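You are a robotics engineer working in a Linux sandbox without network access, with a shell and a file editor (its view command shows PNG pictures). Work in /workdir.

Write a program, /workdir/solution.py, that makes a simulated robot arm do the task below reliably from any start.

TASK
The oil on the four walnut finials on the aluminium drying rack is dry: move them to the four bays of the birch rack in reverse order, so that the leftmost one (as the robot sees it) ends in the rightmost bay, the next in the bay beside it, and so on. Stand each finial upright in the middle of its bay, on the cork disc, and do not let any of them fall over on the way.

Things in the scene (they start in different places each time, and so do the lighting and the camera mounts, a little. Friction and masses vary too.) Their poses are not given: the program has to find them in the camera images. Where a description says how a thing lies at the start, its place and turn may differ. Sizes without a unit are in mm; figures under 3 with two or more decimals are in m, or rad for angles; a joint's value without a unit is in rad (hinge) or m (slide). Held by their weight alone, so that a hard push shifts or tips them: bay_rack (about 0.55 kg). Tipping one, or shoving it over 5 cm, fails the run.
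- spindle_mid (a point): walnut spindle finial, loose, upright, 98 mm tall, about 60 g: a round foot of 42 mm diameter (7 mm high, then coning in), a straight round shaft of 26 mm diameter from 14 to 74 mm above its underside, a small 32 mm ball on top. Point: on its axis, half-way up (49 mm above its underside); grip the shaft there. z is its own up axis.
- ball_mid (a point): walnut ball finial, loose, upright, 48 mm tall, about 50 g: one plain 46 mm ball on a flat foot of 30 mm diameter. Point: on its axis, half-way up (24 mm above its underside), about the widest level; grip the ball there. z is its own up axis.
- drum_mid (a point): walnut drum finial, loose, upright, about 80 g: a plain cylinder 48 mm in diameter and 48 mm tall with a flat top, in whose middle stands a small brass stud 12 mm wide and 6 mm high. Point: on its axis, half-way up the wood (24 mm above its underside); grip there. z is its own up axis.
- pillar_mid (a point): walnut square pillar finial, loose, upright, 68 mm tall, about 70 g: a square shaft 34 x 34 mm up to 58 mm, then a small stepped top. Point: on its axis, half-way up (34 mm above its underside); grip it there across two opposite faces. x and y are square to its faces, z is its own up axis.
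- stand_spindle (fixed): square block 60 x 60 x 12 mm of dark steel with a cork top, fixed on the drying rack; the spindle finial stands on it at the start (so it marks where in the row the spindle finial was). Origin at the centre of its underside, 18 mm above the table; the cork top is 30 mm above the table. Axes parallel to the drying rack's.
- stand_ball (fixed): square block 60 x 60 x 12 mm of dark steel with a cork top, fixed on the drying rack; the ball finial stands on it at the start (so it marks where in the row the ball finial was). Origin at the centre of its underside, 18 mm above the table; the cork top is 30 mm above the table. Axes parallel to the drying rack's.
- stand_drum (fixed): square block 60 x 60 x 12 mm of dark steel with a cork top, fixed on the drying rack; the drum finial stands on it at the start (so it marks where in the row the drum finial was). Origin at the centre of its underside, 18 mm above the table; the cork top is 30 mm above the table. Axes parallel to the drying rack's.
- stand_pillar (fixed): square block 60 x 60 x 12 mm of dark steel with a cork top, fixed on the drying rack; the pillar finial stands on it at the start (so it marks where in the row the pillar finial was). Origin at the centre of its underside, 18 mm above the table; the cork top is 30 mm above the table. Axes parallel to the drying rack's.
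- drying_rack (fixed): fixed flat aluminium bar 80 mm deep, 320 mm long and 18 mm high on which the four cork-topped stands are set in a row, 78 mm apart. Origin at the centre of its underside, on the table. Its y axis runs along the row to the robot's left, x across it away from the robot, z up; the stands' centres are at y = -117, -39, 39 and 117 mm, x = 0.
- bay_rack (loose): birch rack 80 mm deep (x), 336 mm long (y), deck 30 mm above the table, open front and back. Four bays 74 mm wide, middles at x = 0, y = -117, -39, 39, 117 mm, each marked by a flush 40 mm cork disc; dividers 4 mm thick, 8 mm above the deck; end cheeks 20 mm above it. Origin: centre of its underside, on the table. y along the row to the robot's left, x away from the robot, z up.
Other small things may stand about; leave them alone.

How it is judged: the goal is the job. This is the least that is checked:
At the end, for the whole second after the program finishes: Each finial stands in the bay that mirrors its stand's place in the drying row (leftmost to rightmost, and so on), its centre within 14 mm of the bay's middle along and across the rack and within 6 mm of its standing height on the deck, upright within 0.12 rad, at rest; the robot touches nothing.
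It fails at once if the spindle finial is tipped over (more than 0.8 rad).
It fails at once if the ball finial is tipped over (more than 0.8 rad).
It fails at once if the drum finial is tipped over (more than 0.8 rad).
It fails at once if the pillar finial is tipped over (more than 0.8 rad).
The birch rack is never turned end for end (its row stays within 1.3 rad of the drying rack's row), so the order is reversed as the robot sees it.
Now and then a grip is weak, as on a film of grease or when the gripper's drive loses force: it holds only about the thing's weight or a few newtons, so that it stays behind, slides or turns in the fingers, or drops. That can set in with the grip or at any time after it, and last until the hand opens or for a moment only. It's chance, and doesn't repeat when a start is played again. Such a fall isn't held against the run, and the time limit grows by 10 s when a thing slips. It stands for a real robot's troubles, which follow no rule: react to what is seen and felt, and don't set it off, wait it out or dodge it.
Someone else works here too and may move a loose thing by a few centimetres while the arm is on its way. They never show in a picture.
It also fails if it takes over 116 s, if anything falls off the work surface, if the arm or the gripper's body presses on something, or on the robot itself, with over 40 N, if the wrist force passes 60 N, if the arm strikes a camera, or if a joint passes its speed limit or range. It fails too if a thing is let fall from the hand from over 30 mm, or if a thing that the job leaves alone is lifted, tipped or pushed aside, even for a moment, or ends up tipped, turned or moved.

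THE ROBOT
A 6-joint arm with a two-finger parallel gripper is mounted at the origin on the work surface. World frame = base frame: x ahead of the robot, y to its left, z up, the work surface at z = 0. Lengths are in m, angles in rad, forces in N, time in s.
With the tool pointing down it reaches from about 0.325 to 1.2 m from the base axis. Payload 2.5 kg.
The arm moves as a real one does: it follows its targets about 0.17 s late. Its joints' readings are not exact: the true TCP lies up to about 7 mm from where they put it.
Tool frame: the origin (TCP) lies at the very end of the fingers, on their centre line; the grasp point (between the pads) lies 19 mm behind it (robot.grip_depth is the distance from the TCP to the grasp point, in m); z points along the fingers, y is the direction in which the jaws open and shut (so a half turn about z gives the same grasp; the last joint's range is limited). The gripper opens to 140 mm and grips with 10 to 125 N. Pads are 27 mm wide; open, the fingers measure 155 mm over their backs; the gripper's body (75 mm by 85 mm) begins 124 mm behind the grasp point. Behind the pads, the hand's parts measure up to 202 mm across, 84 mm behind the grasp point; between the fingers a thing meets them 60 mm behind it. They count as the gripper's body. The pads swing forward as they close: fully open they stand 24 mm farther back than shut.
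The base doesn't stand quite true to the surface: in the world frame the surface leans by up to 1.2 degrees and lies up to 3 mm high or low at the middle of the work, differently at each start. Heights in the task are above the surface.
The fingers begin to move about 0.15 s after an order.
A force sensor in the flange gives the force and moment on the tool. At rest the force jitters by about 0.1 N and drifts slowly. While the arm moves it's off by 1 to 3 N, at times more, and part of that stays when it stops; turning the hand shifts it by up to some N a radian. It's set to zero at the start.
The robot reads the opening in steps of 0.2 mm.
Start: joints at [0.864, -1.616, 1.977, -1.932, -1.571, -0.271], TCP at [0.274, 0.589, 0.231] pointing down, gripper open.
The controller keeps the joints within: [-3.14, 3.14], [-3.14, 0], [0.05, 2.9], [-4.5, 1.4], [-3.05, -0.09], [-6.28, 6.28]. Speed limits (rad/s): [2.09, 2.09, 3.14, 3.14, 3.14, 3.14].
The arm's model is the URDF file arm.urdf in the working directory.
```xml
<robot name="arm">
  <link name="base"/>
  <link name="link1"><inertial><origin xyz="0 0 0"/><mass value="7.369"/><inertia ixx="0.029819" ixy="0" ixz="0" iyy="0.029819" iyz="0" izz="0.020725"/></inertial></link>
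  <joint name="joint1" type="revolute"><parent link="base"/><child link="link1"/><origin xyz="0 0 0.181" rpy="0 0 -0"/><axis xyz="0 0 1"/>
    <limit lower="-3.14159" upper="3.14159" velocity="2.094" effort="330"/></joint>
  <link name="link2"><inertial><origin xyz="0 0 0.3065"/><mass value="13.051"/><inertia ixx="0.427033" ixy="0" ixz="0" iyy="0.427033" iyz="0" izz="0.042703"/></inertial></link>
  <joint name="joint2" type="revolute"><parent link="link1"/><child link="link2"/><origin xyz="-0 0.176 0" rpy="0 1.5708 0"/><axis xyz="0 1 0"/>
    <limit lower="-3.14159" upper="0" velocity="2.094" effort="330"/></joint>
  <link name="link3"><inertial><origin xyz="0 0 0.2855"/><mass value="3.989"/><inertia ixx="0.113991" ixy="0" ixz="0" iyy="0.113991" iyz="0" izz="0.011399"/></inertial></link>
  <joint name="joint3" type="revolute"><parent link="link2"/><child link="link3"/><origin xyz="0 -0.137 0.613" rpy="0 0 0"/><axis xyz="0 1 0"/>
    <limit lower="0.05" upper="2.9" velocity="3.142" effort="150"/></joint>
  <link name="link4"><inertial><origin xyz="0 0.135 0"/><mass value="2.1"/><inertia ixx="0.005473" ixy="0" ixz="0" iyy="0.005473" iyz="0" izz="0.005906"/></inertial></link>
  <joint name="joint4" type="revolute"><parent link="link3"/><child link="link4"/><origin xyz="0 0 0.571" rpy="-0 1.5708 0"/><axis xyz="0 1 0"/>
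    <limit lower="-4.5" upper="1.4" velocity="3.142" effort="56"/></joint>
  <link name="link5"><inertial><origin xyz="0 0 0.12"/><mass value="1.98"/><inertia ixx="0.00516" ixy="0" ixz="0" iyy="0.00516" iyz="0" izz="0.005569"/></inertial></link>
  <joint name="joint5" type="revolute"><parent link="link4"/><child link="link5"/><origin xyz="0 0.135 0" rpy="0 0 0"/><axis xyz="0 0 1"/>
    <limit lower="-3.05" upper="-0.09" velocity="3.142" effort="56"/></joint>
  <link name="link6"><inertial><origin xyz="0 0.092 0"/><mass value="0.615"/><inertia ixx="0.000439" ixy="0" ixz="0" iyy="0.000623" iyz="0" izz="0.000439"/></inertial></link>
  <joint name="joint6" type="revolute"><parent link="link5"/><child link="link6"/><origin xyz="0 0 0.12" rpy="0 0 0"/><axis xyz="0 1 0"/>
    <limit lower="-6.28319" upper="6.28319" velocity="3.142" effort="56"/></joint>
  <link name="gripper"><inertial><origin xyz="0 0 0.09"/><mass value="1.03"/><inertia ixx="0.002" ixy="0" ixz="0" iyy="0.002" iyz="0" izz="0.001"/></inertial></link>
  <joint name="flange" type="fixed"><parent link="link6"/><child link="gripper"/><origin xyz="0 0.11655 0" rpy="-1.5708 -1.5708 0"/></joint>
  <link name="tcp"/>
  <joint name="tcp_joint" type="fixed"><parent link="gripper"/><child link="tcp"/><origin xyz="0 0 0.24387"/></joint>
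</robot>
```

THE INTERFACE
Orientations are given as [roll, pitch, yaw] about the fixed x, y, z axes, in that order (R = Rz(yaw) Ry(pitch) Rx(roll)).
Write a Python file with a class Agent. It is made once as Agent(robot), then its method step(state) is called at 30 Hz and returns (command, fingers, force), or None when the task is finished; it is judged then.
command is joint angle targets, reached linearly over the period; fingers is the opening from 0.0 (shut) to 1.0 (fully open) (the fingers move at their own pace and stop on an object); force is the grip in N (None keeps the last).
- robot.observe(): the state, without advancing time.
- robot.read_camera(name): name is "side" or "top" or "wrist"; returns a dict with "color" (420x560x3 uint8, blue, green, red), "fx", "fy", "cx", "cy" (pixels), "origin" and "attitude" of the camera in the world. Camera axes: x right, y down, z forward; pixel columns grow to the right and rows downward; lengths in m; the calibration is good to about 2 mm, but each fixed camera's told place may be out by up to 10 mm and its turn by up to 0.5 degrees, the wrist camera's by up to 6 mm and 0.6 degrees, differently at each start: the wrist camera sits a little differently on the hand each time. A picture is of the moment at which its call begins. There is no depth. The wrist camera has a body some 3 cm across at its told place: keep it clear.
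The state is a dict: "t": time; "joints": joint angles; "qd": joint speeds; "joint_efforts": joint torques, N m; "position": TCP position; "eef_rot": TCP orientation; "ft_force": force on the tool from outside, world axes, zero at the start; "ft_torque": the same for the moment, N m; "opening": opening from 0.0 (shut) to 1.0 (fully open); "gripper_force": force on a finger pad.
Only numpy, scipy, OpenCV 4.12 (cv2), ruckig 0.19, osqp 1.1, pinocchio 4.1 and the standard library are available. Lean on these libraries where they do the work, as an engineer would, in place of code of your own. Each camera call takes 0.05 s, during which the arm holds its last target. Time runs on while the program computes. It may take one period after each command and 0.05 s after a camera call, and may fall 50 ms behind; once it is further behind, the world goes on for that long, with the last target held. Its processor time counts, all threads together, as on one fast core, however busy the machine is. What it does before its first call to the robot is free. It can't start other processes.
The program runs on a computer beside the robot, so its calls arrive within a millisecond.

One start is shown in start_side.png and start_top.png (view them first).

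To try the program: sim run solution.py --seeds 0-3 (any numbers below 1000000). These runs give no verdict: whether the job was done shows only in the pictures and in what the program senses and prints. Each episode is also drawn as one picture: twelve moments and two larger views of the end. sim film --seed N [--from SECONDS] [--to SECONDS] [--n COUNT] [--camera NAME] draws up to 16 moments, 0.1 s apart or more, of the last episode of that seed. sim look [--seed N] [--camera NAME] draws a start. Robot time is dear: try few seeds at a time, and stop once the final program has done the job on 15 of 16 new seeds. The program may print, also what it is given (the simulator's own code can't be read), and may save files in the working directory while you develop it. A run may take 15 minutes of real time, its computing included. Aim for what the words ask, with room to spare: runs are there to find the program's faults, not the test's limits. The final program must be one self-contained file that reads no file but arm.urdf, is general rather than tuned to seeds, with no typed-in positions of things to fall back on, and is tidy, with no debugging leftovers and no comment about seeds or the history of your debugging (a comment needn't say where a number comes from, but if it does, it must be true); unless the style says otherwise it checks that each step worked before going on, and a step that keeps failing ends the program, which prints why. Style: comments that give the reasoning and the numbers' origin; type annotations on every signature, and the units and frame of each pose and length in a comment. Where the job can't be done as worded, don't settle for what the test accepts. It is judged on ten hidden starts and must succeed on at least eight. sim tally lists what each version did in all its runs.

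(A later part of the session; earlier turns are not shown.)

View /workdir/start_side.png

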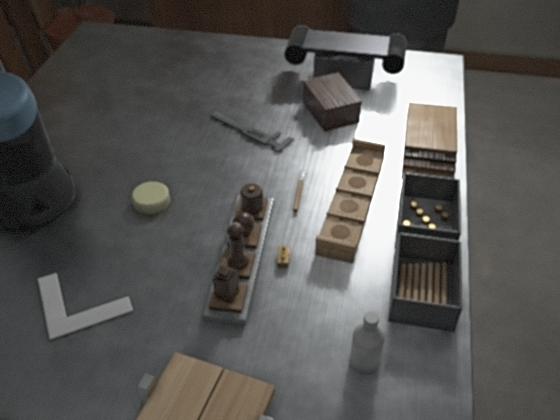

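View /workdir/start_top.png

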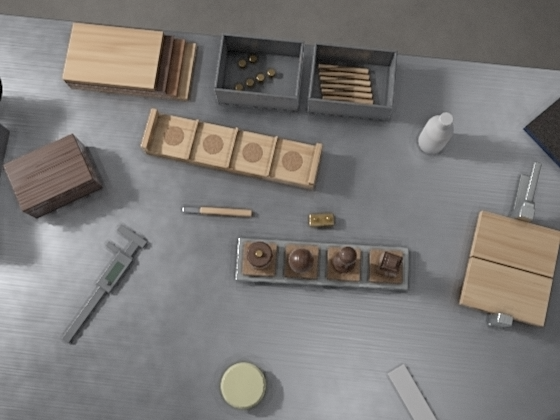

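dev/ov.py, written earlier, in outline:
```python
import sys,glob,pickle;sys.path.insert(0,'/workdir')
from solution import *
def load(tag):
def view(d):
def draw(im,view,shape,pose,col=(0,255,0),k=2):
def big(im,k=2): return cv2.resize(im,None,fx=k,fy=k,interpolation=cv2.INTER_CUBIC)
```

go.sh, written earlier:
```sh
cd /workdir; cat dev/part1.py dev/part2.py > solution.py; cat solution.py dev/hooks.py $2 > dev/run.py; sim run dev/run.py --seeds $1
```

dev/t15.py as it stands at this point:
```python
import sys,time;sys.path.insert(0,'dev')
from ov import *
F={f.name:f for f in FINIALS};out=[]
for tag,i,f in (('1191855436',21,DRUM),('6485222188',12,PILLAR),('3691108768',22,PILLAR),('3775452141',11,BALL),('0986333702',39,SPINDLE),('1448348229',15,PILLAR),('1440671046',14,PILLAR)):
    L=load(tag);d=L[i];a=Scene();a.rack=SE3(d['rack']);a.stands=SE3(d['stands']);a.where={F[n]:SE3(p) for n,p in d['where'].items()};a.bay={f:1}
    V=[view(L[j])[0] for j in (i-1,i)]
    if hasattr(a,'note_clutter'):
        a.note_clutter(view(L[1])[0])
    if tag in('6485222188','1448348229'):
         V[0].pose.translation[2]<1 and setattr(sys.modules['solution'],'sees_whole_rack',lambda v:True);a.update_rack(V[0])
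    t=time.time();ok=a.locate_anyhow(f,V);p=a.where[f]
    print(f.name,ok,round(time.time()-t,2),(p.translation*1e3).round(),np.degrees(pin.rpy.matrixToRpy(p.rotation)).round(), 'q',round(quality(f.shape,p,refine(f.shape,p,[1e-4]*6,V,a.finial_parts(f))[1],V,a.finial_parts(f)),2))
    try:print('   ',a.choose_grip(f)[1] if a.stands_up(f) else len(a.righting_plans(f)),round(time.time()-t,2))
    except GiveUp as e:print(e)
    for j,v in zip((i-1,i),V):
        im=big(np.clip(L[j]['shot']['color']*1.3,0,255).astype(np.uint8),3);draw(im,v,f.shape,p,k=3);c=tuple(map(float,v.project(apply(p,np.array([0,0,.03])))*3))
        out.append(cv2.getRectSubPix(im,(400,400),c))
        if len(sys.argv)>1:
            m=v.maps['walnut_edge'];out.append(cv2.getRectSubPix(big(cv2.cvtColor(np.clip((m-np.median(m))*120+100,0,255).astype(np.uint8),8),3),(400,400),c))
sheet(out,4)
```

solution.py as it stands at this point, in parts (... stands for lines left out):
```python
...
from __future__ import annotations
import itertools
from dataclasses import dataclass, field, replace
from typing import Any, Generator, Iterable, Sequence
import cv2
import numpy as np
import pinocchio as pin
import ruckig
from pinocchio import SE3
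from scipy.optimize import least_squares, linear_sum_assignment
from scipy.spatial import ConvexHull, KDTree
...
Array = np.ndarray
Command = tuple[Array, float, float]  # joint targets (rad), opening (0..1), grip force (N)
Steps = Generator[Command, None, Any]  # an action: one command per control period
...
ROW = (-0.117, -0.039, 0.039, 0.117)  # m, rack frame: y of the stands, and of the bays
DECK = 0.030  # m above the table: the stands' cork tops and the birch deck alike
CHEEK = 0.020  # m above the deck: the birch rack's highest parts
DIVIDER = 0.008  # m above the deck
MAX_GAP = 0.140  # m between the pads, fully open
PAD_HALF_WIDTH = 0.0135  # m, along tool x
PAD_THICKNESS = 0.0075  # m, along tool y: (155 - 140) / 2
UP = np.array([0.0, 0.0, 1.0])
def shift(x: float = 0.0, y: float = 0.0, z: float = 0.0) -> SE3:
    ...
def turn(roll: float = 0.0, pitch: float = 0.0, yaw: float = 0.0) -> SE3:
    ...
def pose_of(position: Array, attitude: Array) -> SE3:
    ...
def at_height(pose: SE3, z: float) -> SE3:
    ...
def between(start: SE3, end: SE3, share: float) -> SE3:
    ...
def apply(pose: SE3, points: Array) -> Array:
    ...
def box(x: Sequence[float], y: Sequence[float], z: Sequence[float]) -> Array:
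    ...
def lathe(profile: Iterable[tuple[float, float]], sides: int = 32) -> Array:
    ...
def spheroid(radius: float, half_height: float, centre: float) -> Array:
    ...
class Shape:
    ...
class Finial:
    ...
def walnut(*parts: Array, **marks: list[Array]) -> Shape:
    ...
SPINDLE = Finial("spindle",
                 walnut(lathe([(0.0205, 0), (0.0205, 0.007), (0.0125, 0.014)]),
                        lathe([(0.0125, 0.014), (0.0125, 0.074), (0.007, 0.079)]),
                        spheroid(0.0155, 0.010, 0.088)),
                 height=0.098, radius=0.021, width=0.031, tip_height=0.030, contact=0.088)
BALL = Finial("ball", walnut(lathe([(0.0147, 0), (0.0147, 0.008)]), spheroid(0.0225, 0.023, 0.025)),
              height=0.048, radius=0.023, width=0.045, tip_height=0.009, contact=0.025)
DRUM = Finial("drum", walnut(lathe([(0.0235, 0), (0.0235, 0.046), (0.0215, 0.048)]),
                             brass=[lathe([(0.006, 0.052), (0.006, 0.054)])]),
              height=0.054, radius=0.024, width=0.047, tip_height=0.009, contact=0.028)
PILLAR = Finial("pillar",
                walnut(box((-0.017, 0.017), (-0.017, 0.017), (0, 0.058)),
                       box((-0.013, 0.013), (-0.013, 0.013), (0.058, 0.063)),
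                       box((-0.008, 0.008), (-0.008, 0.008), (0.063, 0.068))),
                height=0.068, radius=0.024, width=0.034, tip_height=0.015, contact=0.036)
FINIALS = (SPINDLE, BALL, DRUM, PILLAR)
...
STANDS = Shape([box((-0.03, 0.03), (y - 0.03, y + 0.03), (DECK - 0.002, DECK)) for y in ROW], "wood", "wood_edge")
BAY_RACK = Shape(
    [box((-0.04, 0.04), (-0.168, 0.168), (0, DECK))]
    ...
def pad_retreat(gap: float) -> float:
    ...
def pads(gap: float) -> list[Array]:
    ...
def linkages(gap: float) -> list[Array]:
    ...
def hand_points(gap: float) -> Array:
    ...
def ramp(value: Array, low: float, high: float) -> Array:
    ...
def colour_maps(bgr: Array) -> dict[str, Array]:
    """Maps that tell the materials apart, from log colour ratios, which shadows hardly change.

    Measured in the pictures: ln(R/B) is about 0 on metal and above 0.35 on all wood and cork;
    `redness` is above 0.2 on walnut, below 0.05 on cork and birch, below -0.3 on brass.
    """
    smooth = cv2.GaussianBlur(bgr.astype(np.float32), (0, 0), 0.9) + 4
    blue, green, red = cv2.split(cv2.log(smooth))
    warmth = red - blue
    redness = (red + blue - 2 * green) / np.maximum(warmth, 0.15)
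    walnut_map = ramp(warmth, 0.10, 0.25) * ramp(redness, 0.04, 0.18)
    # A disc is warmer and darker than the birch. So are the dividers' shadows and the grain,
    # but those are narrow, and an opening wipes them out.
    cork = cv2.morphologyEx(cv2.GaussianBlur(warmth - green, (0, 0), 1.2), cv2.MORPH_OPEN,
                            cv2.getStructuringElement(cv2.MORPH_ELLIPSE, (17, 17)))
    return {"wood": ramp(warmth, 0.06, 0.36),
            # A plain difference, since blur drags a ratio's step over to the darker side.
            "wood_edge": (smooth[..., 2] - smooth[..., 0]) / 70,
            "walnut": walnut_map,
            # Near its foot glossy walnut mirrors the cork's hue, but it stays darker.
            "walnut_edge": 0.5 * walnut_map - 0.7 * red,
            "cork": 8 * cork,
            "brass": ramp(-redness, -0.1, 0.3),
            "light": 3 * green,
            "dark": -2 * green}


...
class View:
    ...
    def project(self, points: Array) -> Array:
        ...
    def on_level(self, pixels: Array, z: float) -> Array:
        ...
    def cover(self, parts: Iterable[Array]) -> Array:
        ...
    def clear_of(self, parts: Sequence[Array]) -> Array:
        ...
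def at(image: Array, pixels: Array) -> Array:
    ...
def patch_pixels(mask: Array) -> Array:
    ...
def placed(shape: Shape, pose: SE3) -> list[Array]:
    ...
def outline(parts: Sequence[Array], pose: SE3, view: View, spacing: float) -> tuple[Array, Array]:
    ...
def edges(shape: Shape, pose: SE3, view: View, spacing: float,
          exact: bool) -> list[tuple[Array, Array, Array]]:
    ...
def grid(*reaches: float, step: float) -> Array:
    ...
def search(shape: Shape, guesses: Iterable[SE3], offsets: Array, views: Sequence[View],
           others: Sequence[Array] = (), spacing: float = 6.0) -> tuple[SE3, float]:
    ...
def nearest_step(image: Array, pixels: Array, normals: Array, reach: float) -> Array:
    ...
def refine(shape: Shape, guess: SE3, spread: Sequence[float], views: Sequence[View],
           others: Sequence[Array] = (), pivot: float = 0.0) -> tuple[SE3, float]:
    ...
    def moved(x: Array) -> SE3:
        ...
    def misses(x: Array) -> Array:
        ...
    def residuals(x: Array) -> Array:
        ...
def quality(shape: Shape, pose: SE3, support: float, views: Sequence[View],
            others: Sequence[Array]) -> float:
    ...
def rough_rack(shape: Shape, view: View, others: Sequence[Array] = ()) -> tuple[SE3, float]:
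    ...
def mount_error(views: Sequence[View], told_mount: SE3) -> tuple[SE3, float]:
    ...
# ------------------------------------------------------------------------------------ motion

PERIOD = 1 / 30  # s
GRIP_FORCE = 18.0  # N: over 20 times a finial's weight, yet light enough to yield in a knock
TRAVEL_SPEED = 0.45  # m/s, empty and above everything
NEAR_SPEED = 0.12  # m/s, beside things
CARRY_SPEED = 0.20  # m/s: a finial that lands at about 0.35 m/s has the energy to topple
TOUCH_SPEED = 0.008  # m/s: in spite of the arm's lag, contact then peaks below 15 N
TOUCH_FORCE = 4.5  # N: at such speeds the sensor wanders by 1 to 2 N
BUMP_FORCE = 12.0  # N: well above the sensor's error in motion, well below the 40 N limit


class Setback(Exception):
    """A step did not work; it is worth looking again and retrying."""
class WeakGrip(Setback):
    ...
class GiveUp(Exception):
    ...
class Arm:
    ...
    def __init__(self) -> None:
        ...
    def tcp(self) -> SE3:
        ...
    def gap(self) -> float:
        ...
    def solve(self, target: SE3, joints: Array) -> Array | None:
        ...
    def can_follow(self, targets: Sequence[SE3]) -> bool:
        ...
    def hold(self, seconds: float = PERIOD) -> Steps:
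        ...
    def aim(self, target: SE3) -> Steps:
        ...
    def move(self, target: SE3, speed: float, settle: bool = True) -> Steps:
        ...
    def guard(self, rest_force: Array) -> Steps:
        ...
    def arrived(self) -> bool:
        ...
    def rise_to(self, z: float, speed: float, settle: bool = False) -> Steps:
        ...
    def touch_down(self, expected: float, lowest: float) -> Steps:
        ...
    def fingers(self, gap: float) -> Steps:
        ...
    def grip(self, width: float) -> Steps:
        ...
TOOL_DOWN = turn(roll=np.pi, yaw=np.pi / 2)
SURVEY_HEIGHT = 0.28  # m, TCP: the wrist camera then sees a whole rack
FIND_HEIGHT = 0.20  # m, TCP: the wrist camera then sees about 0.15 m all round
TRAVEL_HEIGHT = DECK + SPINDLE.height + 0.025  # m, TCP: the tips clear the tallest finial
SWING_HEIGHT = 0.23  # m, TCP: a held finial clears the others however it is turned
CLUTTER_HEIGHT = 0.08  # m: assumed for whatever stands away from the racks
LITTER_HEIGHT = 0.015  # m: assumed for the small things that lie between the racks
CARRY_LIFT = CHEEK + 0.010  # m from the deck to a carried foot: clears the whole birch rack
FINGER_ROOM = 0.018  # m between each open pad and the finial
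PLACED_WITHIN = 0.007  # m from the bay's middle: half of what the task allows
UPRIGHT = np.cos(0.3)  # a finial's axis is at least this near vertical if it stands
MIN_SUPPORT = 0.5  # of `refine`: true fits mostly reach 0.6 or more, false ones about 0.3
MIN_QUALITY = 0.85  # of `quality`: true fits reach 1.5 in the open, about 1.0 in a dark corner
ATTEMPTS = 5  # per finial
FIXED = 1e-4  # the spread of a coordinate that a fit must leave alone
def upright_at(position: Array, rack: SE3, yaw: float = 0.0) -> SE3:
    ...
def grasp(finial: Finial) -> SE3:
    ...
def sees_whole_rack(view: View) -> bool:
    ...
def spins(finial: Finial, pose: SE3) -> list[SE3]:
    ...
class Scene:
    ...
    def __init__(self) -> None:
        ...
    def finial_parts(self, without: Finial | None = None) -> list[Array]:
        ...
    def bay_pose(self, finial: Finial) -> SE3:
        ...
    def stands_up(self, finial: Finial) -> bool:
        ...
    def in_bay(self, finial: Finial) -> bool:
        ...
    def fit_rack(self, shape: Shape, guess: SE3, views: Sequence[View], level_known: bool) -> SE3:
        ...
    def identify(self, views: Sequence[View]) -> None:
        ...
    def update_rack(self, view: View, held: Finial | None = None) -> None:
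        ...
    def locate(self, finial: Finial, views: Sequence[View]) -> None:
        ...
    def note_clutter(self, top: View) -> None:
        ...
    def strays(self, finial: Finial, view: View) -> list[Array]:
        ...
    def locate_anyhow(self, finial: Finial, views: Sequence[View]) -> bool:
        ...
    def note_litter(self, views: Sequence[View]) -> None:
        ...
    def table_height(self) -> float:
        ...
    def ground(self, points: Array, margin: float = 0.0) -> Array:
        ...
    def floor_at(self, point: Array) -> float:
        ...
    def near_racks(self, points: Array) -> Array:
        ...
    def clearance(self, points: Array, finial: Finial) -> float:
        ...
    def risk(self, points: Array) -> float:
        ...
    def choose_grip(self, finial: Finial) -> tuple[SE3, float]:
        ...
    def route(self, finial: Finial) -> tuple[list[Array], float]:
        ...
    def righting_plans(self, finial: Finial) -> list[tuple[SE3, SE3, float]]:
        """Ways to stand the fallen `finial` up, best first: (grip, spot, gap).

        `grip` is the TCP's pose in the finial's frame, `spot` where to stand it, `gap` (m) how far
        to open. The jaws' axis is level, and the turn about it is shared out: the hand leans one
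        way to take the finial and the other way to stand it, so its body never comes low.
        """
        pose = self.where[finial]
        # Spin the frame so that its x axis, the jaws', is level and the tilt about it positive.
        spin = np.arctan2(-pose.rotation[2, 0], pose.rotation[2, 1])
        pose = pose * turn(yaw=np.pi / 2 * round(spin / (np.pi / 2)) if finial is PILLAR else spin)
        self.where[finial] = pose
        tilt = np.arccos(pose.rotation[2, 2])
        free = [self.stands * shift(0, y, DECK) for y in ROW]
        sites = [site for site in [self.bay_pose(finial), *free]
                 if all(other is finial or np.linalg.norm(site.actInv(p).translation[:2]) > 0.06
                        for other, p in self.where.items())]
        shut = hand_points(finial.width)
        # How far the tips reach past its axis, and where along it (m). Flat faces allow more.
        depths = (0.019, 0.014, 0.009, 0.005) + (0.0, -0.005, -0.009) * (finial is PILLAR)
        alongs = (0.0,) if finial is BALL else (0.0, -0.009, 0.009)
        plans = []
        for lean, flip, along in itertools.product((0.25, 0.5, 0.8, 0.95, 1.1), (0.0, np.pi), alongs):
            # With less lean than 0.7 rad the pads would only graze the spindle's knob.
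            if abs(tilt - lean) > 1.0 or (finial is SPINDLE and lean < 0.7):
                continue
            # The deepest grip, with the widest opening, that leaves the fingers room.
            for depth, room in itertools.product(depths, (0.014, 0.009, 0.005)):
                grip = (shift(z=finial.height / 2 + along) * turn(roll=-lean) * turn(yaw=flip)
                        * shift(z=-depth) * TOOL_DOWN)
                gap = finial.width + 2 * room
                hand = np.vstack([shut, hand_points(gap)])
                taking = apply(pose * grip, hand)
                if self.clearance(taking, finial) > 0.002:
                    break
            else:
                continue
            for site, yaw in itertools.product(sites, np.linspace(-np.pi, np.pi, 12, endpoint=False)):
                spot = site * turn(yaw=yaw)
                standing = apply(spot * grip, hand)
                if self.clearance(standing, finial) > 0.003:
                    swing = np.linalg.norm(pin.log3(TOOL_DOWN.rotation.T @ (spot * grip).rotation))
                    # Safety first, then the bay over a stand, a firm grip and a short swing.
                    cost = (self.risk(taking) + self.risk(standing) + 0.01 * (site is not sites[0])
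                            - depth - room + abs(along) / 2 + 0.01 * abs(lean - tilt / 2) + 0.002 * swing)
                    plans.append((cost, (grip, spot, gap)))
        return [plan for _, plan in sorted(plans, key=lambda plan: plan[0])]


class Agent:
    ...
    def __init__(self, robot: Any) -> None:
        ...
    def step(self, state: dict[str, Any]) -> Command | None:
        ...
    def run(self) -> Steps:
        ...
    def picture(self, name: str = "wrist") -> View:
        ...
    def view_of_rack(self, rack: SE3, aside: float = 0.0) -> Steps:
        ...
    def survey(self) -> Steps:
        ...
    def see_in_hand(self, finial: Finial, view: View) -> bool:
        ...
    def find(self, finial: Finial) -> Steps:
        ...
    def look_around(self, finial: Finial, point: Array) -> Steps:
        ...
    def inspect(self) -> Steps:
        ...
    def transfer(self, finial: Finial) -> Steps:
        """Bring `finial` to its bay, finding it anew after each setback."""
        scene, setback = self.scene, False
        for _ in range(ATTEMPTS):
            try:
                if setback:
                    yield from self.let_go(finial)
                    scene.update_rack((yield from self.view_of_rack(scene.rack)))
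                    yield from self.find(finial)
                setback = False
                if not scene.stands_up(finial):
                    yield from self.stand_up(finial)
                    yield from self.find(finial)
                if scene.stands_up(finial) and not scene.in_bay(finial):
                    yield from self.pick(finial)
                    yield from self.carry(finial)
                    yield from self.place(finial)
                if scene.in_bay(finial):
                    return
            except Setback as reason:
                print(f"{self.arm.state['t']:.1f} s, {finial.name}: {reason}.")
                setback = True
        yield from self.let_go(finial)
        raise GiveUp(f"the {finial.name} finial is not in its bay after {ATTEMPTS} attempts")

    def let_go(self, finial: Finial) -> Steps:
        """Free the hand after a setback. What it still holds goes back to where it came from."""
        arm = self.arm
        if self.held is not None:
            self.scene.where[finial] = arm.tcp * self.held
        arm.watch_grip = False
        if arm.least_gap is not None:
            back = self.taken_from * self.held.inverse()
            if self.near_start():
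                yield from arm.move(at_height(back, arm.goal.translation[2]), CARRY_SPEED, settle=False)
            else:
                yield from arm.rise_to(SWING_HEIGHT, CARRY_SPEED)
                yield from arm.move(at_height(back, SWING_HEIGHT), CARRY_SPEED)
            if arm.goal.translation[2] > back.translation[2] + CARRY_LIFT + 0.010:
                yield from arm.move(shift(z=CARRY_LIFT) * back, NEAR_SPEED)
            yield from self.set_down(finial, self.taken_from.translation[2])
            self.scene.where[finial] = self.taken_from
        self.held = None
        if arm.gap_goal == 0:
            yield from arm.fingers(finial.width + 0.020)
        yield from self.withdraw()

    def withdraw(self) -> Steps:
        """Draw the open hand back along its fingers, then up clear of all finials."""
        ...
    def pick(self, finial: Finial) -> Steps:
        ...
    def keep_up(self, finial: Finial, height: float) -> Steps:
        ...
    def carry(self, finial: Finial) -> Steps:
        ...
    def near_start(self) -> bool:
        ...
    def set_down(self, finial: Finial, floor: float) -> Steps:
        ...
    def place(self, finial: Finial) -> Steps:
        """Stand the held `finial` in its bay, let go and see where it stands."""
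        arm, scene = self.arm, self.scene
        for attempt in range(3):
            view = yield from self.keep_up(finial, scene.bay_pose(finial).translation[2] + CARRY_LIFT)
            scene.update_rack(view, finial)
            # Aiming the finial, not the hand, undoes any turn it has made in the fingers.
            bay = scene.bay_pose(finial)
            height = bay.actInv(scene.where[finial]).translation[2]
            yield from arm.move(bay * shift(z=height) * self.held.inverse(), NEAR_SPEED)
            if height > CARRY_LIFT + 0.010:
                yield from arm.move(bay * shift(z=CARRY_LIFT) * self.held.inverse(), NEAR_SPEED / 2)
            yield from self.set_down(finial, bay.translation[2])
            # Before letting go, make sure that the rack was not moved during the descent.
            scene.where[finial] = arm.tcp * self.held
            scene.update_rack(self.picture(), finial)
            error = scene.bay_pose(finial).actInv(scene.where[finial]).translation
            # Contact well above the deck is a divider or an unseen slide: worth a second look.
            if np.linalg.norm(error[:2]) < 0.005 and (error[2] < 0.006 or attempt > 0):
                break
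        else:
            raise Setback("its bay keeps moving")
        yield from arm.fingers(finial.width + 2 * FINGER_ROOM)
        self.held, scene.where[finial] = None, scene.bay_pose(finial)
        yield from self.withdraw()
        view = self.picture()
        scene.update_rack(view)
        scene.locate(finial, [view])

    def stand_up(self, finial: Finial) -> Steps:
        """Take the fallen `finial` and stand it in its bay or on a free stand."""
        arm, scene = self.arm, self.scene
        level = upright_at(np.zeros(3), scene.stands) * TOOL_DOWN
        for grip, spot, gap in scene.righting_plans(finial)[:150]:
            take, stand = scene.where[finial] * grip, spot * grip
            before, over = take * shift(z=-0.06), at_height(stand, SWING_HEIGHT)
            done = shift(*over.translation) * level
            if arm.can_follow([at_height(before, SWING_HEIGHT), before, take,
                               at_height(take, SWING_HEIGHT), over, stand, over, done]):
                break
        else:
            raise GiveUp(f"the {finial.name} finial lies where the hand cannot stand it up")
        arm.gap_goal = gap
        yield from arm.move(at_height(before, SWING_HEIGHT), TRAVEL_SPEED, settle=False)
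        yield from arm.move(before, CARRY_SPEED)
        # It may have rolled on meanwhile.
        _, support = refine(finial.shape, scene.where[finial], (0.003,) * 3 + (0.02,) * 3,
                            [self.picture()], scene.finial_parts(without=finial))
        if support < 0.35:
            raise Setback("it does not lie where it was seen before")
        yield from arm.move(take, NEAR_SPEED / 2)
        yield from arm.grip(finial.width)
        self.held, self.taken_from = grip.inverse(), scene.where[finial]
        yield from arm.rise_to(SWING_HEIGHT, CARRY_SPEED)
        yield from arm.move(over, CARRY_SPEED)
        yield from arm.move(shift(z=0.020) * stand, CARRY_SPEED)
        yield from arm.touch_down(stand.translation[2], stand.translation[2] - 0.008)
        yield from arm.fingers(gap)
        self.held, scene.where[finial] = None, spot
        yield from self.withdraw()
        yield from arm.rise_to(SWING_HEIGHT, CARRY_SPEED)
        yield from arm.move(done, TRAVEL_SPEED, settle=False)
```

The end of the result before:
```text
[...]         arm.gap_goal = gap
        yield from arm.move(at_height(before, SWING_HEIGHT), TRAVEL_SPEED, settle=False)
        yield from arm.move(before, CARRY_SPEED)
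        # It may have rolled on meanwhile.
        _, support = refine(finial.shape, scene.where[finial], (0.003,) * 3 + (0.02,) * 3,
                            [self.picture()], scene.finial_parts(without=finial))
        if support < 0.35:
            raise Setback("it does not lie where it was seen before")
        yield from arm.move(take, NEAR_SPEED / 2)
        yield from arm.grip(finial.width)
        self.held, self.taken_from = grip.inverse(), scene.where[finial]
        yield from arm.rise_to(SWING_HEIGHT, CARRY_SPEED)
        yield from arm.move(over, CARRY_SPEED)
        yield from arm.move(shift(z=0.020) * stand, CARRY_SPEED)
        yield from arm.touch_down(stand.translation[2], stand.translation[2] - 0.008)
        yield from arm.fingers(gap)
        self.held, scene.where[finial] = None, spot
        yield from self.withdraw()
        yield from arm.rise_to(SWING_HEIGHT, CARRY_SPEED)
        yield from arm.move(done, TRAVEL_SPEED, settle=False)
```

```bash
cd /workdir; python3 - <<'E'
s=open('dev/part2.py').read()
def rep(a,b):
    global s
    assert a in s,a
    s=s.replace(a,b)
rep('''                    yield from self.let_go(finial)
                    scene.update_rack((yield from self.view_of_rack(scene.rack)))
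                    yield from self.find(finial)
''','''                    put_back = yield from self.let_go(finial)
                    scene.update_rack((yield from self.view_of_rack(scene.rack)))
                    if not put_back:
                        yield from self.find(finial)
''')
rep('''What it still holds goes back to where it came from."""
        arm = self.arm
''','''What it still holds goes back to where it came from.

        Returns whether the finial was put back, so that its place is known.
        """
        arm = self.arm
        still_held = arm.least_gap is not None
''')
rep('''        if arm.least_gap is not None:
            back''','''        if still_held:
            back''')
rep('''        yield from self.withdraw()

    def withdraw''','''        yield from self.withdraw()
        return still_held

    def withdraw''')
rep("contact then peaks below 15 N","contact then peaks at about 15 N")
rep('''                yield from arm.move(at_height(back, arm.goal.translation[2]), CARRY_SPEED, settle=False)
''','''                above = at_height(back, arm.goal.translation[2])
                yield from arm.move(above, CARRY_SPEED, settle=False)
''')
rep('''            view = yield from self.keep_up(finial, scene.bay_pose(finial).translation[2] + CARRY_LIFT)
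            scene.update_rack(view, finial)''','''            deck = scene.bay_pose(finial).translation[2]
            scene.update_rack((yield from self.keep_up(finial, deck + CARRY_LIFT)), finial)''')
rep("            yield from self.set_down(finial, bay.translation[2])","            yield from self.set_down(finial, deck)")
rep('''        for grip, spot, gap in scene.righting_plans(finial)[:150]:''','''        for grip, spot, gap in scene.righting_plans(finial)[:200]:  # a few seconds' checking''')
rep('''        plans = []
        for lean, flip, along in itertools.product((0.25, 0.5, 0.8, 0.95, 1.1), (0.0, np.pi), alongs):''','''        leans = (0.25, 0.5, 0.8, 0.95, 1.1)  # rad from the vertical, as the hand stands it up
        plans = []
        for lean, flip, along in itertools.product(leans, (0.0, np.pi), alongs):''')
rep('''                    cost = (self.risk(taking) + self.risk(standing) + 0.01 * (site is not sites[0])
                            - depth - room + abs(along) / 2 + 0.01 * abs(lean - tilt / 2) + 0.002 * swing)''','''                    cost = (self.risk(taking) + self.risk(standing) + 0.01 * (site is not bay)
                            - depth - room + abs(along) / 2
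                            + 0.01 * abs(lean - tilt / 2) + 0.002 * swing)''')
rep('''        free = [self.stands * shift(0, y, DECK) for y in ROW]
        sites = [site for site in [self.bay_pose(finial), *free]''','''        bay = self.bay_pose(finial)
        sites = [site for site in [bay, *(self.stands * shift(0, y, DECK) for y in ROW)]''')
open('dev/part2.py','w').write(s)
s=open('dev/part1.py').read()
rep("            # A plain difference, since blur drags a ratio's step over to the darker side.\n","            # A plain difference, since blur drags a ratio's step over to the darker side.\n            # The gains here and below bring a typical step to about 1.\n")
open('dev/part1.py','w').write(s)
E
cat dev/part1.py dev/part2.py > solution.py; awk 'length>100{print FILENAME": "FNR": "length}' solution.py; python3 - <<'E'
import sys;sys.path.insert(0,'dev')
from ov import *
import solution
F={f.name:f for f in FINIALS};f=PILLAR
L=load('1448348229');d=L[15];a=Scene();a.rack=SE3(d['rack']);a.stands=SE3(d['stands']);a.where={F[n]:SE3(p) for n,p in d['where'].items()};a.bay={f:0}
V=[view(L[j])[0] for j in (14,15)];a.update_rack(V[0]);a.locate_anyhow(f,V)
c=a.clearance;R=[]
def cl(p,f): r=c(p,f);R.append(round(r*1000,1));return r
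a.clearance=cl;print(len(a.righting_plans(f)),len(R),sorted(R)[-8:],a.stands.actInv(a.where[f]).translation,a.rack.actInv(a.where[f]).translation)
E
```

```text
solution.py: 142: 114
solution.py: 500: 101
solution.py: 781: 101
solution.py: 860: 101
solution.py: 980: 102
solution.py: 1084: 102
solution.py: 1091: 102
0 378 [-72.5, -72.5, -69.4, -69.4, -69.4, -69.4, -68.8, -68.8] [-0.08332668  0.00331056  0.01068356] [ 0.07069616 -0.08028685  0.01238966]
```

```bash
cd /workdir && cat dev/go.sh && cat -n dev/part1.py
```

```bash
cd /workdir && wc -l dev/part*.py && sed -n 1,420p dev/part2.py | cat -n
```

```bash
cd /workdir && awk 'NR>420{printf "%d\t%s\n",NR,$0}' dev/part2.py; cat dev/hooks.py; sim tally
```

```text
cd /workdir; cat dev/part1.py dev/part2.py > solution.py; cat solution.py dev/hooks.py $2 > dev/run.py; sim run dev/run.py --seeds $1
     1	"""Move four finials from the drying rack to the birch rack, in reverse order.
     2	
     3	The top camera finds the racks roughly. Everything exact comes from the wrist camera: outlines
     4	of the known shapes are fitted to its pictures. It rides on the hand, so it shares the arm's
     5	position error, and its mount is calibrated on the finger pads, which it always sees.
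     6	
     7	Units: m, rad, s, N; image positions in pixels. A pose is a pinocchio SE3, in the world (base)
     8	frame unless its comment names another. A rack's or finial's own frame has its origin at the
     9	centre of its underside, z up. Sizes of things and of the hand are from the task description
    10	unless marked otherwise.
    11	"""
    12	from __future__ import annotations
    13	
    14	import itertools
    15	from dataclasses import dataclass, field, replace
    16	from typing import Any, Generator, Iterable, Sequence
    17	
    18	import cv2
    19	import numpy as np
    20	import pinocchio as pin
    21	import ruckig
    22	from pinocchio import SE3
    23	from scipy.optimize import least_squares, linear_sum_assignment
    24	from scipy.spatial import ConvexHull, KDTree
    25	
    26	cv2.setNumThreads(1)  # all threads' time is charged, so more of them gain nothing
    27	
    28	Array = np.ndarray
    29	Command = tuple[Array, float, float]  # joint targets (rad), opening (0..1), grip force (N)
    30	Steps = Generator[Command, None, Any]  # an action: one command per control period
    31	
    32	# ---------------------------------------------------------------------------------- geometry
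    33	
    34	ROW = (-0.117, -0.039, 0.039, 0.117)  # m, rack frame: y of the stands, and of the bays
    35	DECK = 0.030  # m above the table: the stands' cork tops and the birch deck alike
    36	CHEEK = 0.020  # m above the deck: the birch rack's highest parts
    37	DIVIDER = 0.008  # m above the deck
    38	MAX_GAP = 0.140  # m between the pads, fully open
    39	PAD_HALF_WIDTH = 0.0135  # m, along tool x
    40	PAD_THICKNESS = 0.0075  # m, along tool y: (155 - 140) / 2
    41	UP = np.array([0.0, 0.0, 1.0])
    42	
    43	
    44	def shift(x: float = 0.0, y: float = 0.0, z: float = 0.0) -> SE3:
    45	    """A pure translation (m)."""
    46	    return SE3(np.eye(3), np.array([x, y, z], float))
    47	
    48	
    49	def turn(roll: float = 0.0, pitch: float = 0.0, yaw: float = 0.0) -> SE3:
    50	    """A pure rotation (rad), in the interface's roll-pitch-yaw convention."""
    51	    return SE3(pin.rpy.rpyToMatrix(float(roll), float(pitch), float(yaw)), np.zeros(3))
    52	
    53	
    54	def pose_of(position: Array, attitude: Array) -> SE3:
    55	    """The pose at `position` (m) with `attitude` (roll, pitch, yaw)."""
    56	    return shift(*position) * turn(*attitude)
    57	
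    58	
    59	def at_height(pose: SE3, z: float) -> SE3:
    60	    """`pose` moved straight up or down to height `z` (m)."""
    61	    return shift(z=z - pose.translation[2]) * pose
    62	
    63	
    64	def between(start: SE3, end: SE3, share: float) -> SE3:
    65	    """The pose `share` (0..1) of the way along a straight line, turning about one axis."""
    66	    swing = pin.log3(start.rotation.T @ end.rotation)
    67	    return SE3(start.rotation @ pin.exp3(share * swing),
    68	               start.translation + share * (end.translation - start.translation))
    69	
    70	
    71	def apply(pose: SE3, points: Array) -> Array:
    72	    """Points (..., 3; m) given in the frame `pose`, expressed in its parent frame."""
    73	    return points @ pose.rotation.T + pose.translation
    74	
    75	
    76	def box(x: Sequence[float], y: Sequence[float], z: Sequence[float]) -> Array:
    77	    """The corners of a box with the given bounds (m)."""
    78	    return np.array(list(itertools.product(x, y, z)), float)
    79	
    80	
    81	def lathe(profile: Iterable[tuple[float, float]], sides: int = 32) -> Array:
    82	    """Points of a solid turned about z, from its (radius, height) profile (m)."""
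    83	    angle = np.linspace(0, 2 * np.pi, sides, endpoint=False)
    84	    return np.vstack([np.c_[r * np.cos(angle), r * np.sin(angle), np.full(sides, z)]
    85	                      for r, z in profile])
    86	
    87	
    88	def spheroid(radius: float, half_height: float, centre: float) -> Array:
    89	    """Points of a spheroid turned about z, with its middle at height `centre` (m)."""
    90	    return lathe((radius * np.sin(a), centre + half_height * np.cos(a))
    91	                 for a in np.linspace(0.05, np.pi - 0.05, 17))
    92	
    93	
    94	@dataclass(eq=False)
    95	class Shape:
    96	    """How a thing looks: a union of convex parts, and flat marks on it (own frame, m)."""
    97	    parts: list[Array]
    98	    colour: str  # the View map that is high on the thing and low around it
    99	    edge: str  # the View map whose steepest step is the exact outline
   100	    marks: dict[str, list[Array]] = field(default_factory=dict)  # by the View map high on them
   101	
   102	
   103	@dataclass(eq=False)
   104	class Finial:
   105	    """One finial's fixed data. Lengths in m, heights above its underside."""
   106	    name: str
   107	    shape: Shape
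   108	    height: float
   109	    radius: float  # of the circle around it, seen from above
   110	    width: float  # between the pads when gripped
   111	    tip_height: float  # where the finger tips go to grip it
   112	    contact: float  # the middle of what the pads then touch
   113	
   114	
   115	def walnut(*parts: Array, **marks: list[Array]) -> Shape:
   116	    """The shape of a finial (own frame, m)."""
   117	    return Shape(list(parts), "walnut_edge", "walnut_edge", marks)
   118	
   119	
   120	# Details the task does not give (knob, chamfers, steps) are read from wrist pictures, in which
   121	# the turned finials are faceted and so about 0.5 mm less in radius than stated.
   122	# The tips go 19 mm below the named grip point, but at least 9 mm clear of the cork. With the
   123	# spindle's shaft between them, the long flat pads meet its wider knob first and hold that.
   124	SPINDLE = Finial("spindle",
   125	                 walnut(lathe([(0.0205, 0), (0.0205, 0.007), (0.0125, 0.014)]),
   126	                        lathe([(0.0125, 0.014), (0.0125, 0.074), (0.007, 0.079)]),
   127	                        spheroid(0.0155, 0.010, 0.088)),
   128	                 height=0.098, radius=0.021, width=0.031, tip_height=0.030, contact=0.088)
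   129	BALL = Finial("ball", walnut(lathe([(0.0147, 0), (0.0147, 0.008)]), spheroid(0.0225, 0.023, 0.025)),
   130	              height=0.048, radius=0.023, width=0.045, tip_height=0.009, contact=0.025)
   131	DRUM = Finial("drum", walnut(lathe([(0.0235, 0), (0.0235, 0.046), (0.0215, 0.048)]),
   132	                             brass=[lathe([(0.006, 0.052), (0.006, 0.054)])]),
   133	              height=0.054, radius=0.024, width=0.047, tip_height=0.009, contact=0.028)
   134	PILLAR = Finial("pillar",
   135	                walnut(box((-0.017, 0.017), (-0.017, 0.017), (0, 0.058)),
   136	                       box((-0.013, 0.013), (-0.013, 0.013), (0.058, 0.063)),
   137	                       box((-0.008, 0.008), (-0.008, 0.008), (0.063, 0.068))),
   138	                height=0.068, radius=0.024, width=0.034, tip_height=0.015, contact=0.036)
   139	FINIALS = (SPINDLE, BALL, DRUM, PILLAR)
   140	
   141	# Only the stands' cork shows as wood; it is taken to be 2 mm thick.
   142	STANDS = Shape([box((-0.03, 0.03), (y - 0.03, y + 0.03), (DECK - 0.002, DECK)) for y in ROW], "wood", "wood_edge")
   143	BAY_RACK = Shape(
   144	    [box((-0.04, 0.04), (-0.168, 0.168), (0, DECK))]
   145	    + [box((-0.04, 0.04), (s * 0.154, s * 0.168), (0, DECK + CHEEK)) for s in (-1, 1)],
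   146	    "wood", "wood_edge",
   147	    # Some cork is the colour of the birch; the dividers' tops, lighter than their sides and
   148	    # shadows, then still mark the bays.
   149	    {"cork": [lathe([(0.020, DECK)]) + (0, y, 0) for y in ROW],
   150	     "light": [box((-0.04, 0.04), (y - 0.002, y + 0.002), (DECK + DIVIDER,))
   151	               for y in (-0.078, 0.0, 0.078)]})
   152	
   153	
   154	def pad_retreat(gap: float) -> float:
   155	    """How far (m) behind the TCP the finger tips stand with the pads `gap` (m) apart.
   156	
   157	    Each pad swings on an arc; radius 0.1 m from -0.049 rad gives the stated 24 mm at 140 mm.
   158	    """
   159	    sine = gap / 0.2 - 0.049
   160	    return 0.1 * (np.cos(0.049) - np.sqrt(1 - sine ** 2))
   161	
   162	
   163	def pads(gap: float) -> list[Array]:
   164	    """The two pads as they look (tool frame, m), `gap` apart.
   165	
   166	    Their chamfered section is fitted to wrist pictures. Touching the deck showed that they
   167	    look 4 mm shorter than they reach.
   168	    """
   169	    tip = -pad_retreat(gap) - 0.004
   170	    return [np.vstack([box((-0.0125, 0.0125), (s * (gap / 2 + 0.0004),), (tip - 0.065, tip)),
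   171	                       box((-0.0118, 0.0118), (s * (gap / 2 + 0.0073),), (tip - 0.065, tip))])
   172	            for s in (-1, 1)]
   173	
   174	
   175	def linkages(gap: float) -> list[Array]:
   176	    """Hulls around the links behind each pad (tool frame, m), matched to wrist pictures."""
   177	    tip = -pad_retreat(gap)
   178	    return [np.vstack([box((-0.018, 0.018), (s * (gap / 2 + 0.005), s * (gap / 2 + 0.034)),
   179	                           (tip - 0.079, tip - 0.064)),
   180	                       box((-0.020, 0.020), (s * 0.006, s * 0.060), (-0.180,))])
   181	            for s in (-1, 1)]
   182	
   183	
   184	def hand_points(gap: float) -> Array:
   185	    """Points (tool frame, m) over the hand's surface, for judging clearance."""
   186	    tip = -pad_retreat(gap)
   187	    fingers = [box((-half, 0, half), (s * (gap / 2 + out),), (tip - back,))
   188	               for s in (-1, 1) for half, outs, backs in (
   189	                   (PAD_HALF_WIDTH, (0, PAD_THICKNESS), (0, 0.015, 0.030, 0.045)),
   190	                   (0.020, (0, 0.018, 0.036), (0.060, 0.080, 0.100, 0.120)))
   191	               for out in outs for back in backs]
   192	    body = box((-0.043, 0, 0.043), (-0.063, -0.02, 0.02, 0.063), np.arange(-0.143, -0.40, -0.035))
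   193	    camera = box((0.06, 0.105), (-0.025, 0.025), (-0.20, -0.25))  # told place, 25 mm all round
   194	    return np.vstack([*fingers, body, camera])
   195	
   196	
   197	# ------------------------------------------------------------------------------------ vision
   198	
   199	def ramp(value: Array, low: float, high: float) -> Array:
   200	    """0 at `low`, 1 at `high`, clipped beyond."""
   201	    return np.clip((value - low) / (high - low), 0, 1)
   202	
   203	
   204	def colour_maps(bgr: Array) -> dict[str, Array]:
   205	    """Maps that tell the materials apart, from log colour ratios, which shadows hardly change.
   206	
   207	    Measured in the pictures: ln(R/B) is about 0 on metal and above 0.35 on all wood and cork;
   208	    `redness` is above 0.2 on walnut, below 0.05 on cork and birch, below -0.3 on brass.
   209	    """
   210	    smooth = cv2.GaussianBlur(bgr.astype(np.float32), (0, 0), 0.9) + 4
   211	    blue, green, red = cv2.split(cv2.log(smooth))
   212	    warmth = red - blue
   213	    redness = (red + blue - 2 * green) / np.maximum(warmth, 0.15)
   214	    walnut_map = ramp(warmth, 0.10, 0.25) * ramp(redness, 0.04, 0.18)
   215	    # A disc is warmer and darker than the birch. So are the dividers' shadows and the grain,
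   216	    # but those are narrow, and an opening wipes them out.
   217	    cork = cv2.morphologyEx(cv2.GaussianBlur(warmth - green, (0, 0), 1.2), cv2.MORPH_OPEN,
   218	                            cv2.getStructuringElement(cv2.MORPH_ELLIPSE, (17, 17)))
   219	    return {"wood": ramp(warmth, 0.06, 0.36),
   220	            # A plain difference, since blur drags a ratio's step over to the darker side.
   221	            # The gains here and below bring a typical step to about 1.
   222	            "wood_edge": (smooth[..., 2] - smooth[..., 0]) / 70,
   223	            "walnut": walnut_map,
   224	            # Near its foot glossy walnut mirrors the cork's hue, but it stays darker.
   225	            "walnut_edge": 0.5 * walnut_map - 0.7 * red,
   226	            "cork": 8 * cork,
   227	            "brass": ramp(-redness, -0.1, 0.3),
   228	            "light": 3 * green,
   229	            "dark": -2 * green}
   230	
   231	
   232	@dataclass(eq=False)
   233	class View:
   234	    """One picture, with the pose it was taken from."""
   235	    maps: dict[str, Array]
   236	    focal: Array  # pixels: fx, fy
   237	    centre: Array  # pixels: cx, cy
   238	    pose: SE3  # of the camera
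   239	    hand: list[Array] = field(default_factory=list)  # convex parts that block the view, m
   240	
   241	    def project(self, points: Array) -> Array:
   242	        """Pixel positions (..., 2) of world points (..., 3; m)."""
   243	        local = (points - self.pose.translation) @ self.pose.rotation
   244	        return local[..., :2] / np.maximum(local[..., 2:], 0.01) * self.focal + self.centre
   245	
   246	    def on_level(self, pixels: Array, z: float) -> Array:
   247	        """The world points (..., 3; m) at height `z` (m) that are seen at `pixels` (..., 2)."""
   248	        slopes = (pixels - self.centre) / self.focal
   249	        rays = slopes @ self.pose.rotation[:, :2].T + self.pose.rotation[:, 2]
   250	        return self.pose.translation + rays * (z - self.pose.translation[2]) / rays[..., 2:]
   251	
   252	    def cover(self, parts: Iterable[Array]) -> Array:
   253	        """A mask of the pixels covered by convex `parts` (world frame, m)."""
   254	        mask = np.zeros(self.maps["dark"].shape, np.uint8)
   255	        for part in parts:
   256	            hull = cv2.convexHull(self.project(part).astype(np.float32))
   257	            cv2.fillConvexPoly(mask, np.round(hull * 16).astype(np.int32), 1, shift=4)
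   258	        return mask
   259	
   260	    def clear_of(self, parts: Sequence[Array]) -> Array:
   261	        """A mask of the pixels well clear of the hand, of `parts` and of the picture's rim."""
   262	        blocked = self.cover([*self.hand, *parts])
   263	        blocked[[0, -1], :] = blocked[:, [0, -1]] = 1
   264	        return cv2.dilate(blocked, np.ones((7, 7), np.uint8)) == 0
   265	
   266	
   267	def at(image: Array, pixels: Array) -> Array:
   268	    """The values of `image` nearest to `pixels` (..., 2); outside it, those on its rim."""
   269	    return image[np.clip(pixels[..., 1] + 0.5, 0, image.shape[0] - 1).astype(np.intp),
   270	                 np.clip(pixels[..., 0] + 0.5, 0, image.shape[1] - 1).astype(np.intp)]
   271	
   272	
   273	def patch_pixels(mask: Array) -> Array:
   274	    """Every third pixel (n, 2) of the patches in `mask`, without specks and thin lines."""
   275	    solid = cv2.morphologyEx(mask.astype(np.uint8), cv2.MORPH_OPEN, np.ones((5, 5), np.uint8))
   276	    return 3 * np.argwhere(solid[::3, ::3])[:, ::-1]
   277	
   278	
   279	def placed(shape: Shape, pose: SE3) -> list[Array]:
   280	    """The convex parts (world frame, m) of `shape` standing at `pose`."""
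   281	    return [apply(pose, part) for part in shape.parts]
   282	
   283	
   284	def outline(parts: Sequence[Array], pose: SE3, view: View, spacing: float) -> tuple[Array, Array]:
   285	    """Points (own frame, m) on the silhouette of `parts` at `pose`, and their outward normals
   286	    in the picture. They lie `spacing` pixels apart."""
   287	    points, normals, hulls = [], [], []
   288	    for part in parts:
   289	        pixels = view.project(apply(pose, part))
   290	        order = cv2.convexHull(pixels.astype(np.float32), returnPoints=False)[:, 0]
   291	        order = np.r_[order, order[0]]
   292	        sides = np.diff(pixels[order], axis=0)
   293	        lengths = np.linalg.norm(sides, axis=1) + 1e-9
   294	        ends = np.r_[0, np.cumsum(lengths)]
   295	        along = np.arange(spacing / 2, ends[-1], spacing)
   296	        side = np.searchsorted(ends, along) - 1
   297	        share = ((along - ends[side]) / lengths[side])[:, None]
   298	        points.append(part[order[side]] * (1 - share) + part[order[side + 1]] * share)
   299	        outward = np.c_[sides[:, 1], -sides[:, 0]] / lengths[:, None]
   300	        normals.append(outward[side])
   301	        hulls.append((outward, np.sum(outward * pixels[order[:-1]], axis=1)))
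   302	    points, normals = np.vstack(points), np.vstack(normals)
   303	    # A point is on the silhouette of the union if the pixel just outside it lies in no part.
   304	    outside = view.project(apply(pose, points)) + normals
   305	    keep = np.all([np.max(outside @ n.T - d, axis=1) > 0 for n, d in hulls], axis=0)
   306	    return points[keep], normals[keep]
   307	
   308	
   309	def edges(shape: Shape, pose: SE3, view: View, spacing: float,
   310	          exact: bool) -> list[tuple[Array, Array, Array]]:
   311	    """(map, points, normals) for the silhouette of `shape` and for the marks that face us."""
   312	    found = [(view.maps[shape.edge if exact else shape.colour],
   313	              *outline(shape.parts, pose, view, spacing))]
   314	    if pose.rotation[:, 2] @ (view.pose.translation - pose.translation) > -0.1:
   315	        found += [(view.maps[colour], *outline(marks, pose, view, spacing))
   316	                  for colour, marks in shape.marks.items() if marks]
   317	    return found
   318	
   319	
   320	def grid(*reaches: float, step: float) -> Array:
   321	    """Offsets (n, 3; m), `step` apart, out to the given reach along x, y and z."""
   322	    return box(*(np.arange(-round(r / step), round(r / step) + 1) * step for r in reaches))
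   323	
   324	
   325	def search(shape: Shape, guesses: Iterable[SE3], offsets: Array, views: Sequence[View],
   326	           others: Sequence[Array] = (), spacing: float = 6.0) -> tuple[SE3, float]:
   327	    """Try each guessed pose at each world offset (m); return the best pose and its score.
   328	
   329	    The score is the mean step in colour across the outline, about 1 for a perfect match.
   330	    Hidden points count as a middling 0.3, so that hiding is neither sought nor shunned. Of two
   331	    matches that look alike, as neighbouring bays do, the nearer wins (by 0.004 per 10 mm).
   332	    """
   333	    clear = [view.clear_of(others) for view in views]
   334	    best, best_score = SE3.Identity(), -np.inf
   335	    for guess in guesses:
   336	        steps = []
   337	        for view, seen in zip(views, clear):
   338	            # The step is taken 3 mm to either side (2 pixels at least), as the offsets are coarse.
   339	            distance = np.linalg.norm(view.pose.translation - guess.translation)
   340	            probe = max(2.0, 0.003 * view.focal[0] / distance)
   341	            for image, points, normals in edges(shape, guess, view, spacing, exact=False):
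   342	                pixels = view.project(apply(guess, points) + offsets[:, None])
   343	                step = at(image, pixels - probe * normals) - at(image, pixels + probe * normals)
   344	                steps.append(np.where(at(seen, pixels), np.clip(step, -1, 1), 0.3))
   345	        scores = np.hstack(steps).mean(axis=1) - 0.4 * np.linalg.norm(offsets, axis=1)
   346	        if scores.max() > best_score:
   347	            best, best_score = shift(*offsets[scores.argmax()]) * guess, float(scores.max())
   348	    return best, best_score
   349	
   350	
   351	def nearest_step(image: Array, pixels: Array, normals: Array, reach: float) -> Array:
   352	    """How far (pixels) along each normal `image` falls most steeply; NaN where it doesn't."""
   353	    along = np.arange(-reach - 1, reach + 1.1, 0.5)
   354	    probes = (pixels[:, None] + along[:, None] * normals[:, None]).astype(np.float32)
   355	    profile = cv2.remap(image, probes, None, cv2.INTER_LINEAR, borderMode=cv2.BORDER_REPLICATE)
   356	    fall, along = profile[:, :-2] - profile[:, 2:], along[1:-1]
   357	    left, middle, right = fall[:, :-2], fall[:, 1:-1], fall[:, 2:]
   358	    # A fall of 0.04 per pixel stands clear of the noise; nearer steps are preferred.
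   359	    peaks = (middle >= left) & (middle > right) & (middle > 0.04)
   360	    weight = peaks * middle * np.exp(-0.5 * (along[1:-1] / reach) ** 2)
   361	    pick = np.arange(len(pixels)), weight.argmax(axis=1)
   362	    bend = np.minimum(left[pick] - 2 * middle[pick] + right[pick], -1e-6)
   363	    distance = along[1:-1][pick[1]] + 0.25 * (left[pick] - right[pick]) / bend
   364	    return np.where(peaks[pick], distance, np.nan)
   365	
   366	
   367	def refine(shape: Shape, guess: SE3, spread: Sequence[float], views: Sequence[View],
   368	           others: Sequence[Array] = (), pivot: float = 0.0) -> tuple[SE3, float]:
   369	    """Fit the outline of `shape` to the edges in `views`, starting from the pose `guess`.
   370	
   371	    `spread` is how uncertain the guess is, in its own frame: x, y, z (m), then turns (rad)
   372	    about those axes through the point `pivot` (m) up its z axis. Returns the pose and the
   373	    share of the visible outline that lies on an edge.
   374	    """
   375	    clear = [view.clear_of(others) for view in views]
   376	
   377	    def moved(x: Array) -> SE3:
   378	        delta = x[:6] * spread
   379	        return guess * SE3(pin.exp3(delta[3:]), delta[:3] + pivot * UP) * shift(z=-pivot)
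   380	
   381	    def misses(x: Array) -> Array:
   382	        # x[6] lets blur fatten or thin the outline, which would else be taken for distance.
   383	        pose = moved(x)
   384	        return np.concatenate([np.sum(view.project(apply(pose, points)) * normals, axis=1)
   385	                               + 0.5 * x[6] - target for view, points, normals, target in matches])
   386	
   387	    def residuals(x: Array) -> Array:
   388	        miss = misses(x)  # Cauchy loss, halved since neighbouring points err alike
   389	        return np.r_[0.5 * np.sign(miss) * np.sqrt(np.log1p(miss ** 2)), x]
   390	
   391	    x = np.zeros(7)
   392	    for reach in (6.0, 3.0, 2.0):
   393	        matches, visible, pose = [], 0, moved(x)
   394	        for view, seen in zip(views, clear):
   395	            for image, points, normals in edges(shape, pose, view, 4.0, exact=True):
   396	                pixels = view.project(apply(pose, points))
   397	                distance = nearest_step(image, pixels, normals, reach)
   398	                visible += at(seen, pixels).sum()
   399	                use = at(seen, pixels) & np.isfinite(distance)
   400	                target = np.sum(pixels * normals, axis=1) + distance
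   401	                matches.append((view, points[use], normals[use], target[use]))
   402	        if visible < 15:
   403	            return guess, 0.0
   404	        x = least_squares(residuals, x, method="lm", ftol=1e-3, max_nfev=60).x
   405	    return moved(x), float(np.sum(np.abs(misses(x)) < 1.5) / visible)
   406	
   407	
   408	def quality(shape: Shape, pose: SE3, support: float, views: Sequence[View],
   409	            others: Sequence[Array]) -> float:
   410	    """One figure to rank rival fits by: the colour score at `pose` plus the edge `support`."""
   411	    return search(shape, [pose], np.zeros((1, 3)), views, others)[1] + support
   412	
   413	
   414	def rough_rack(shape: Shape, view: View, others: Sequence[Array] = ()) -> tuple[SE3, float]:
   415	    """Find a rack anywhere in the top picture: wood within its footprint, metal around it."""
   416	    cell = 0.005  # m
   417	    xs, ys = np.arange(0.25, 1.0, cell), np.arange(-0.55, 0.55, cell)  # the top camera's field
   418	    pixels = view.project(box(xs, ys, (DECK,)).reshape(len(xs), len(ys), 3))
   419	    wood = at(view.maps["wood"] * view.clear_of(others), pixels)
   420	    window = grid(0.19, 0.19, 0, step=cell)
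   421	    side = round(np.sqrt(len(window)))
   422	    best, best_score = SE3.Identity(), -np.inf
   423	    for yaw in np.arange(-0.8, 0.81, 0.05):  # the row runs roughly from right to left
   424	        local = apply(turn(yaw=-yaw), window)[:, :2]
   425	        beyond = np.min([np.max(np.maximum(part[:, :2].min(0) - local, local - part[:, :2].max(0)),
   426	                                axis=1) for part in shape.parts], axis=0)
   427	        inside, around = beyond < 0, (beyond > 0.004) & (beyond < 0.018)
   428	        kernel = (inside / inside.sum() - around / around.sum()).reshape(side, side)
   429	        _, score, _, (j, i) = cv2.minMaxLoc(cv2.filter2D(wood, -1, kernel.astype(np.float32)))
   430	        if score > best_score:
   431	            best, best_score = shift(xs[i], ys[j]) * turn(yaw=yaw), score
   432	    return best, best_score
   433	
   434	
   435	def mount_error(views: Sequence[View], told_mount: SE3) -> tuple[SE3, float]:
   436	    """The correction (tool frame) to the wrist camera's told mount, and the fit's support.
   437	
   438	    The views are taken with the hand wide open; averaging them blurs all but the fingers.
   439	    """
   440	    dark = np.mean([view.maps["dark"] for view in views], axis=0)
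   441	    view = View({"dark": dark}, views[0].focal, views[0].centre, told_mount, linkages(MAX_GAP))
   442	    shape = Shape(pads(MAX_GAP), "dark", "dark")
   443	    # 6 mm of place and 0.6 degrees of turn shift the pads by up to 9 mm.
   444	    rough, _ = search(shape, [SE3.Identity()], grid(0.009, 0.009, 0.0075, step=0.0015), [view])
   445	    seen, support = refine(shape, rough, (0.003,) * 3 + (0.005,) * 3, [view])
   446	    return seen.inverse(), support
```

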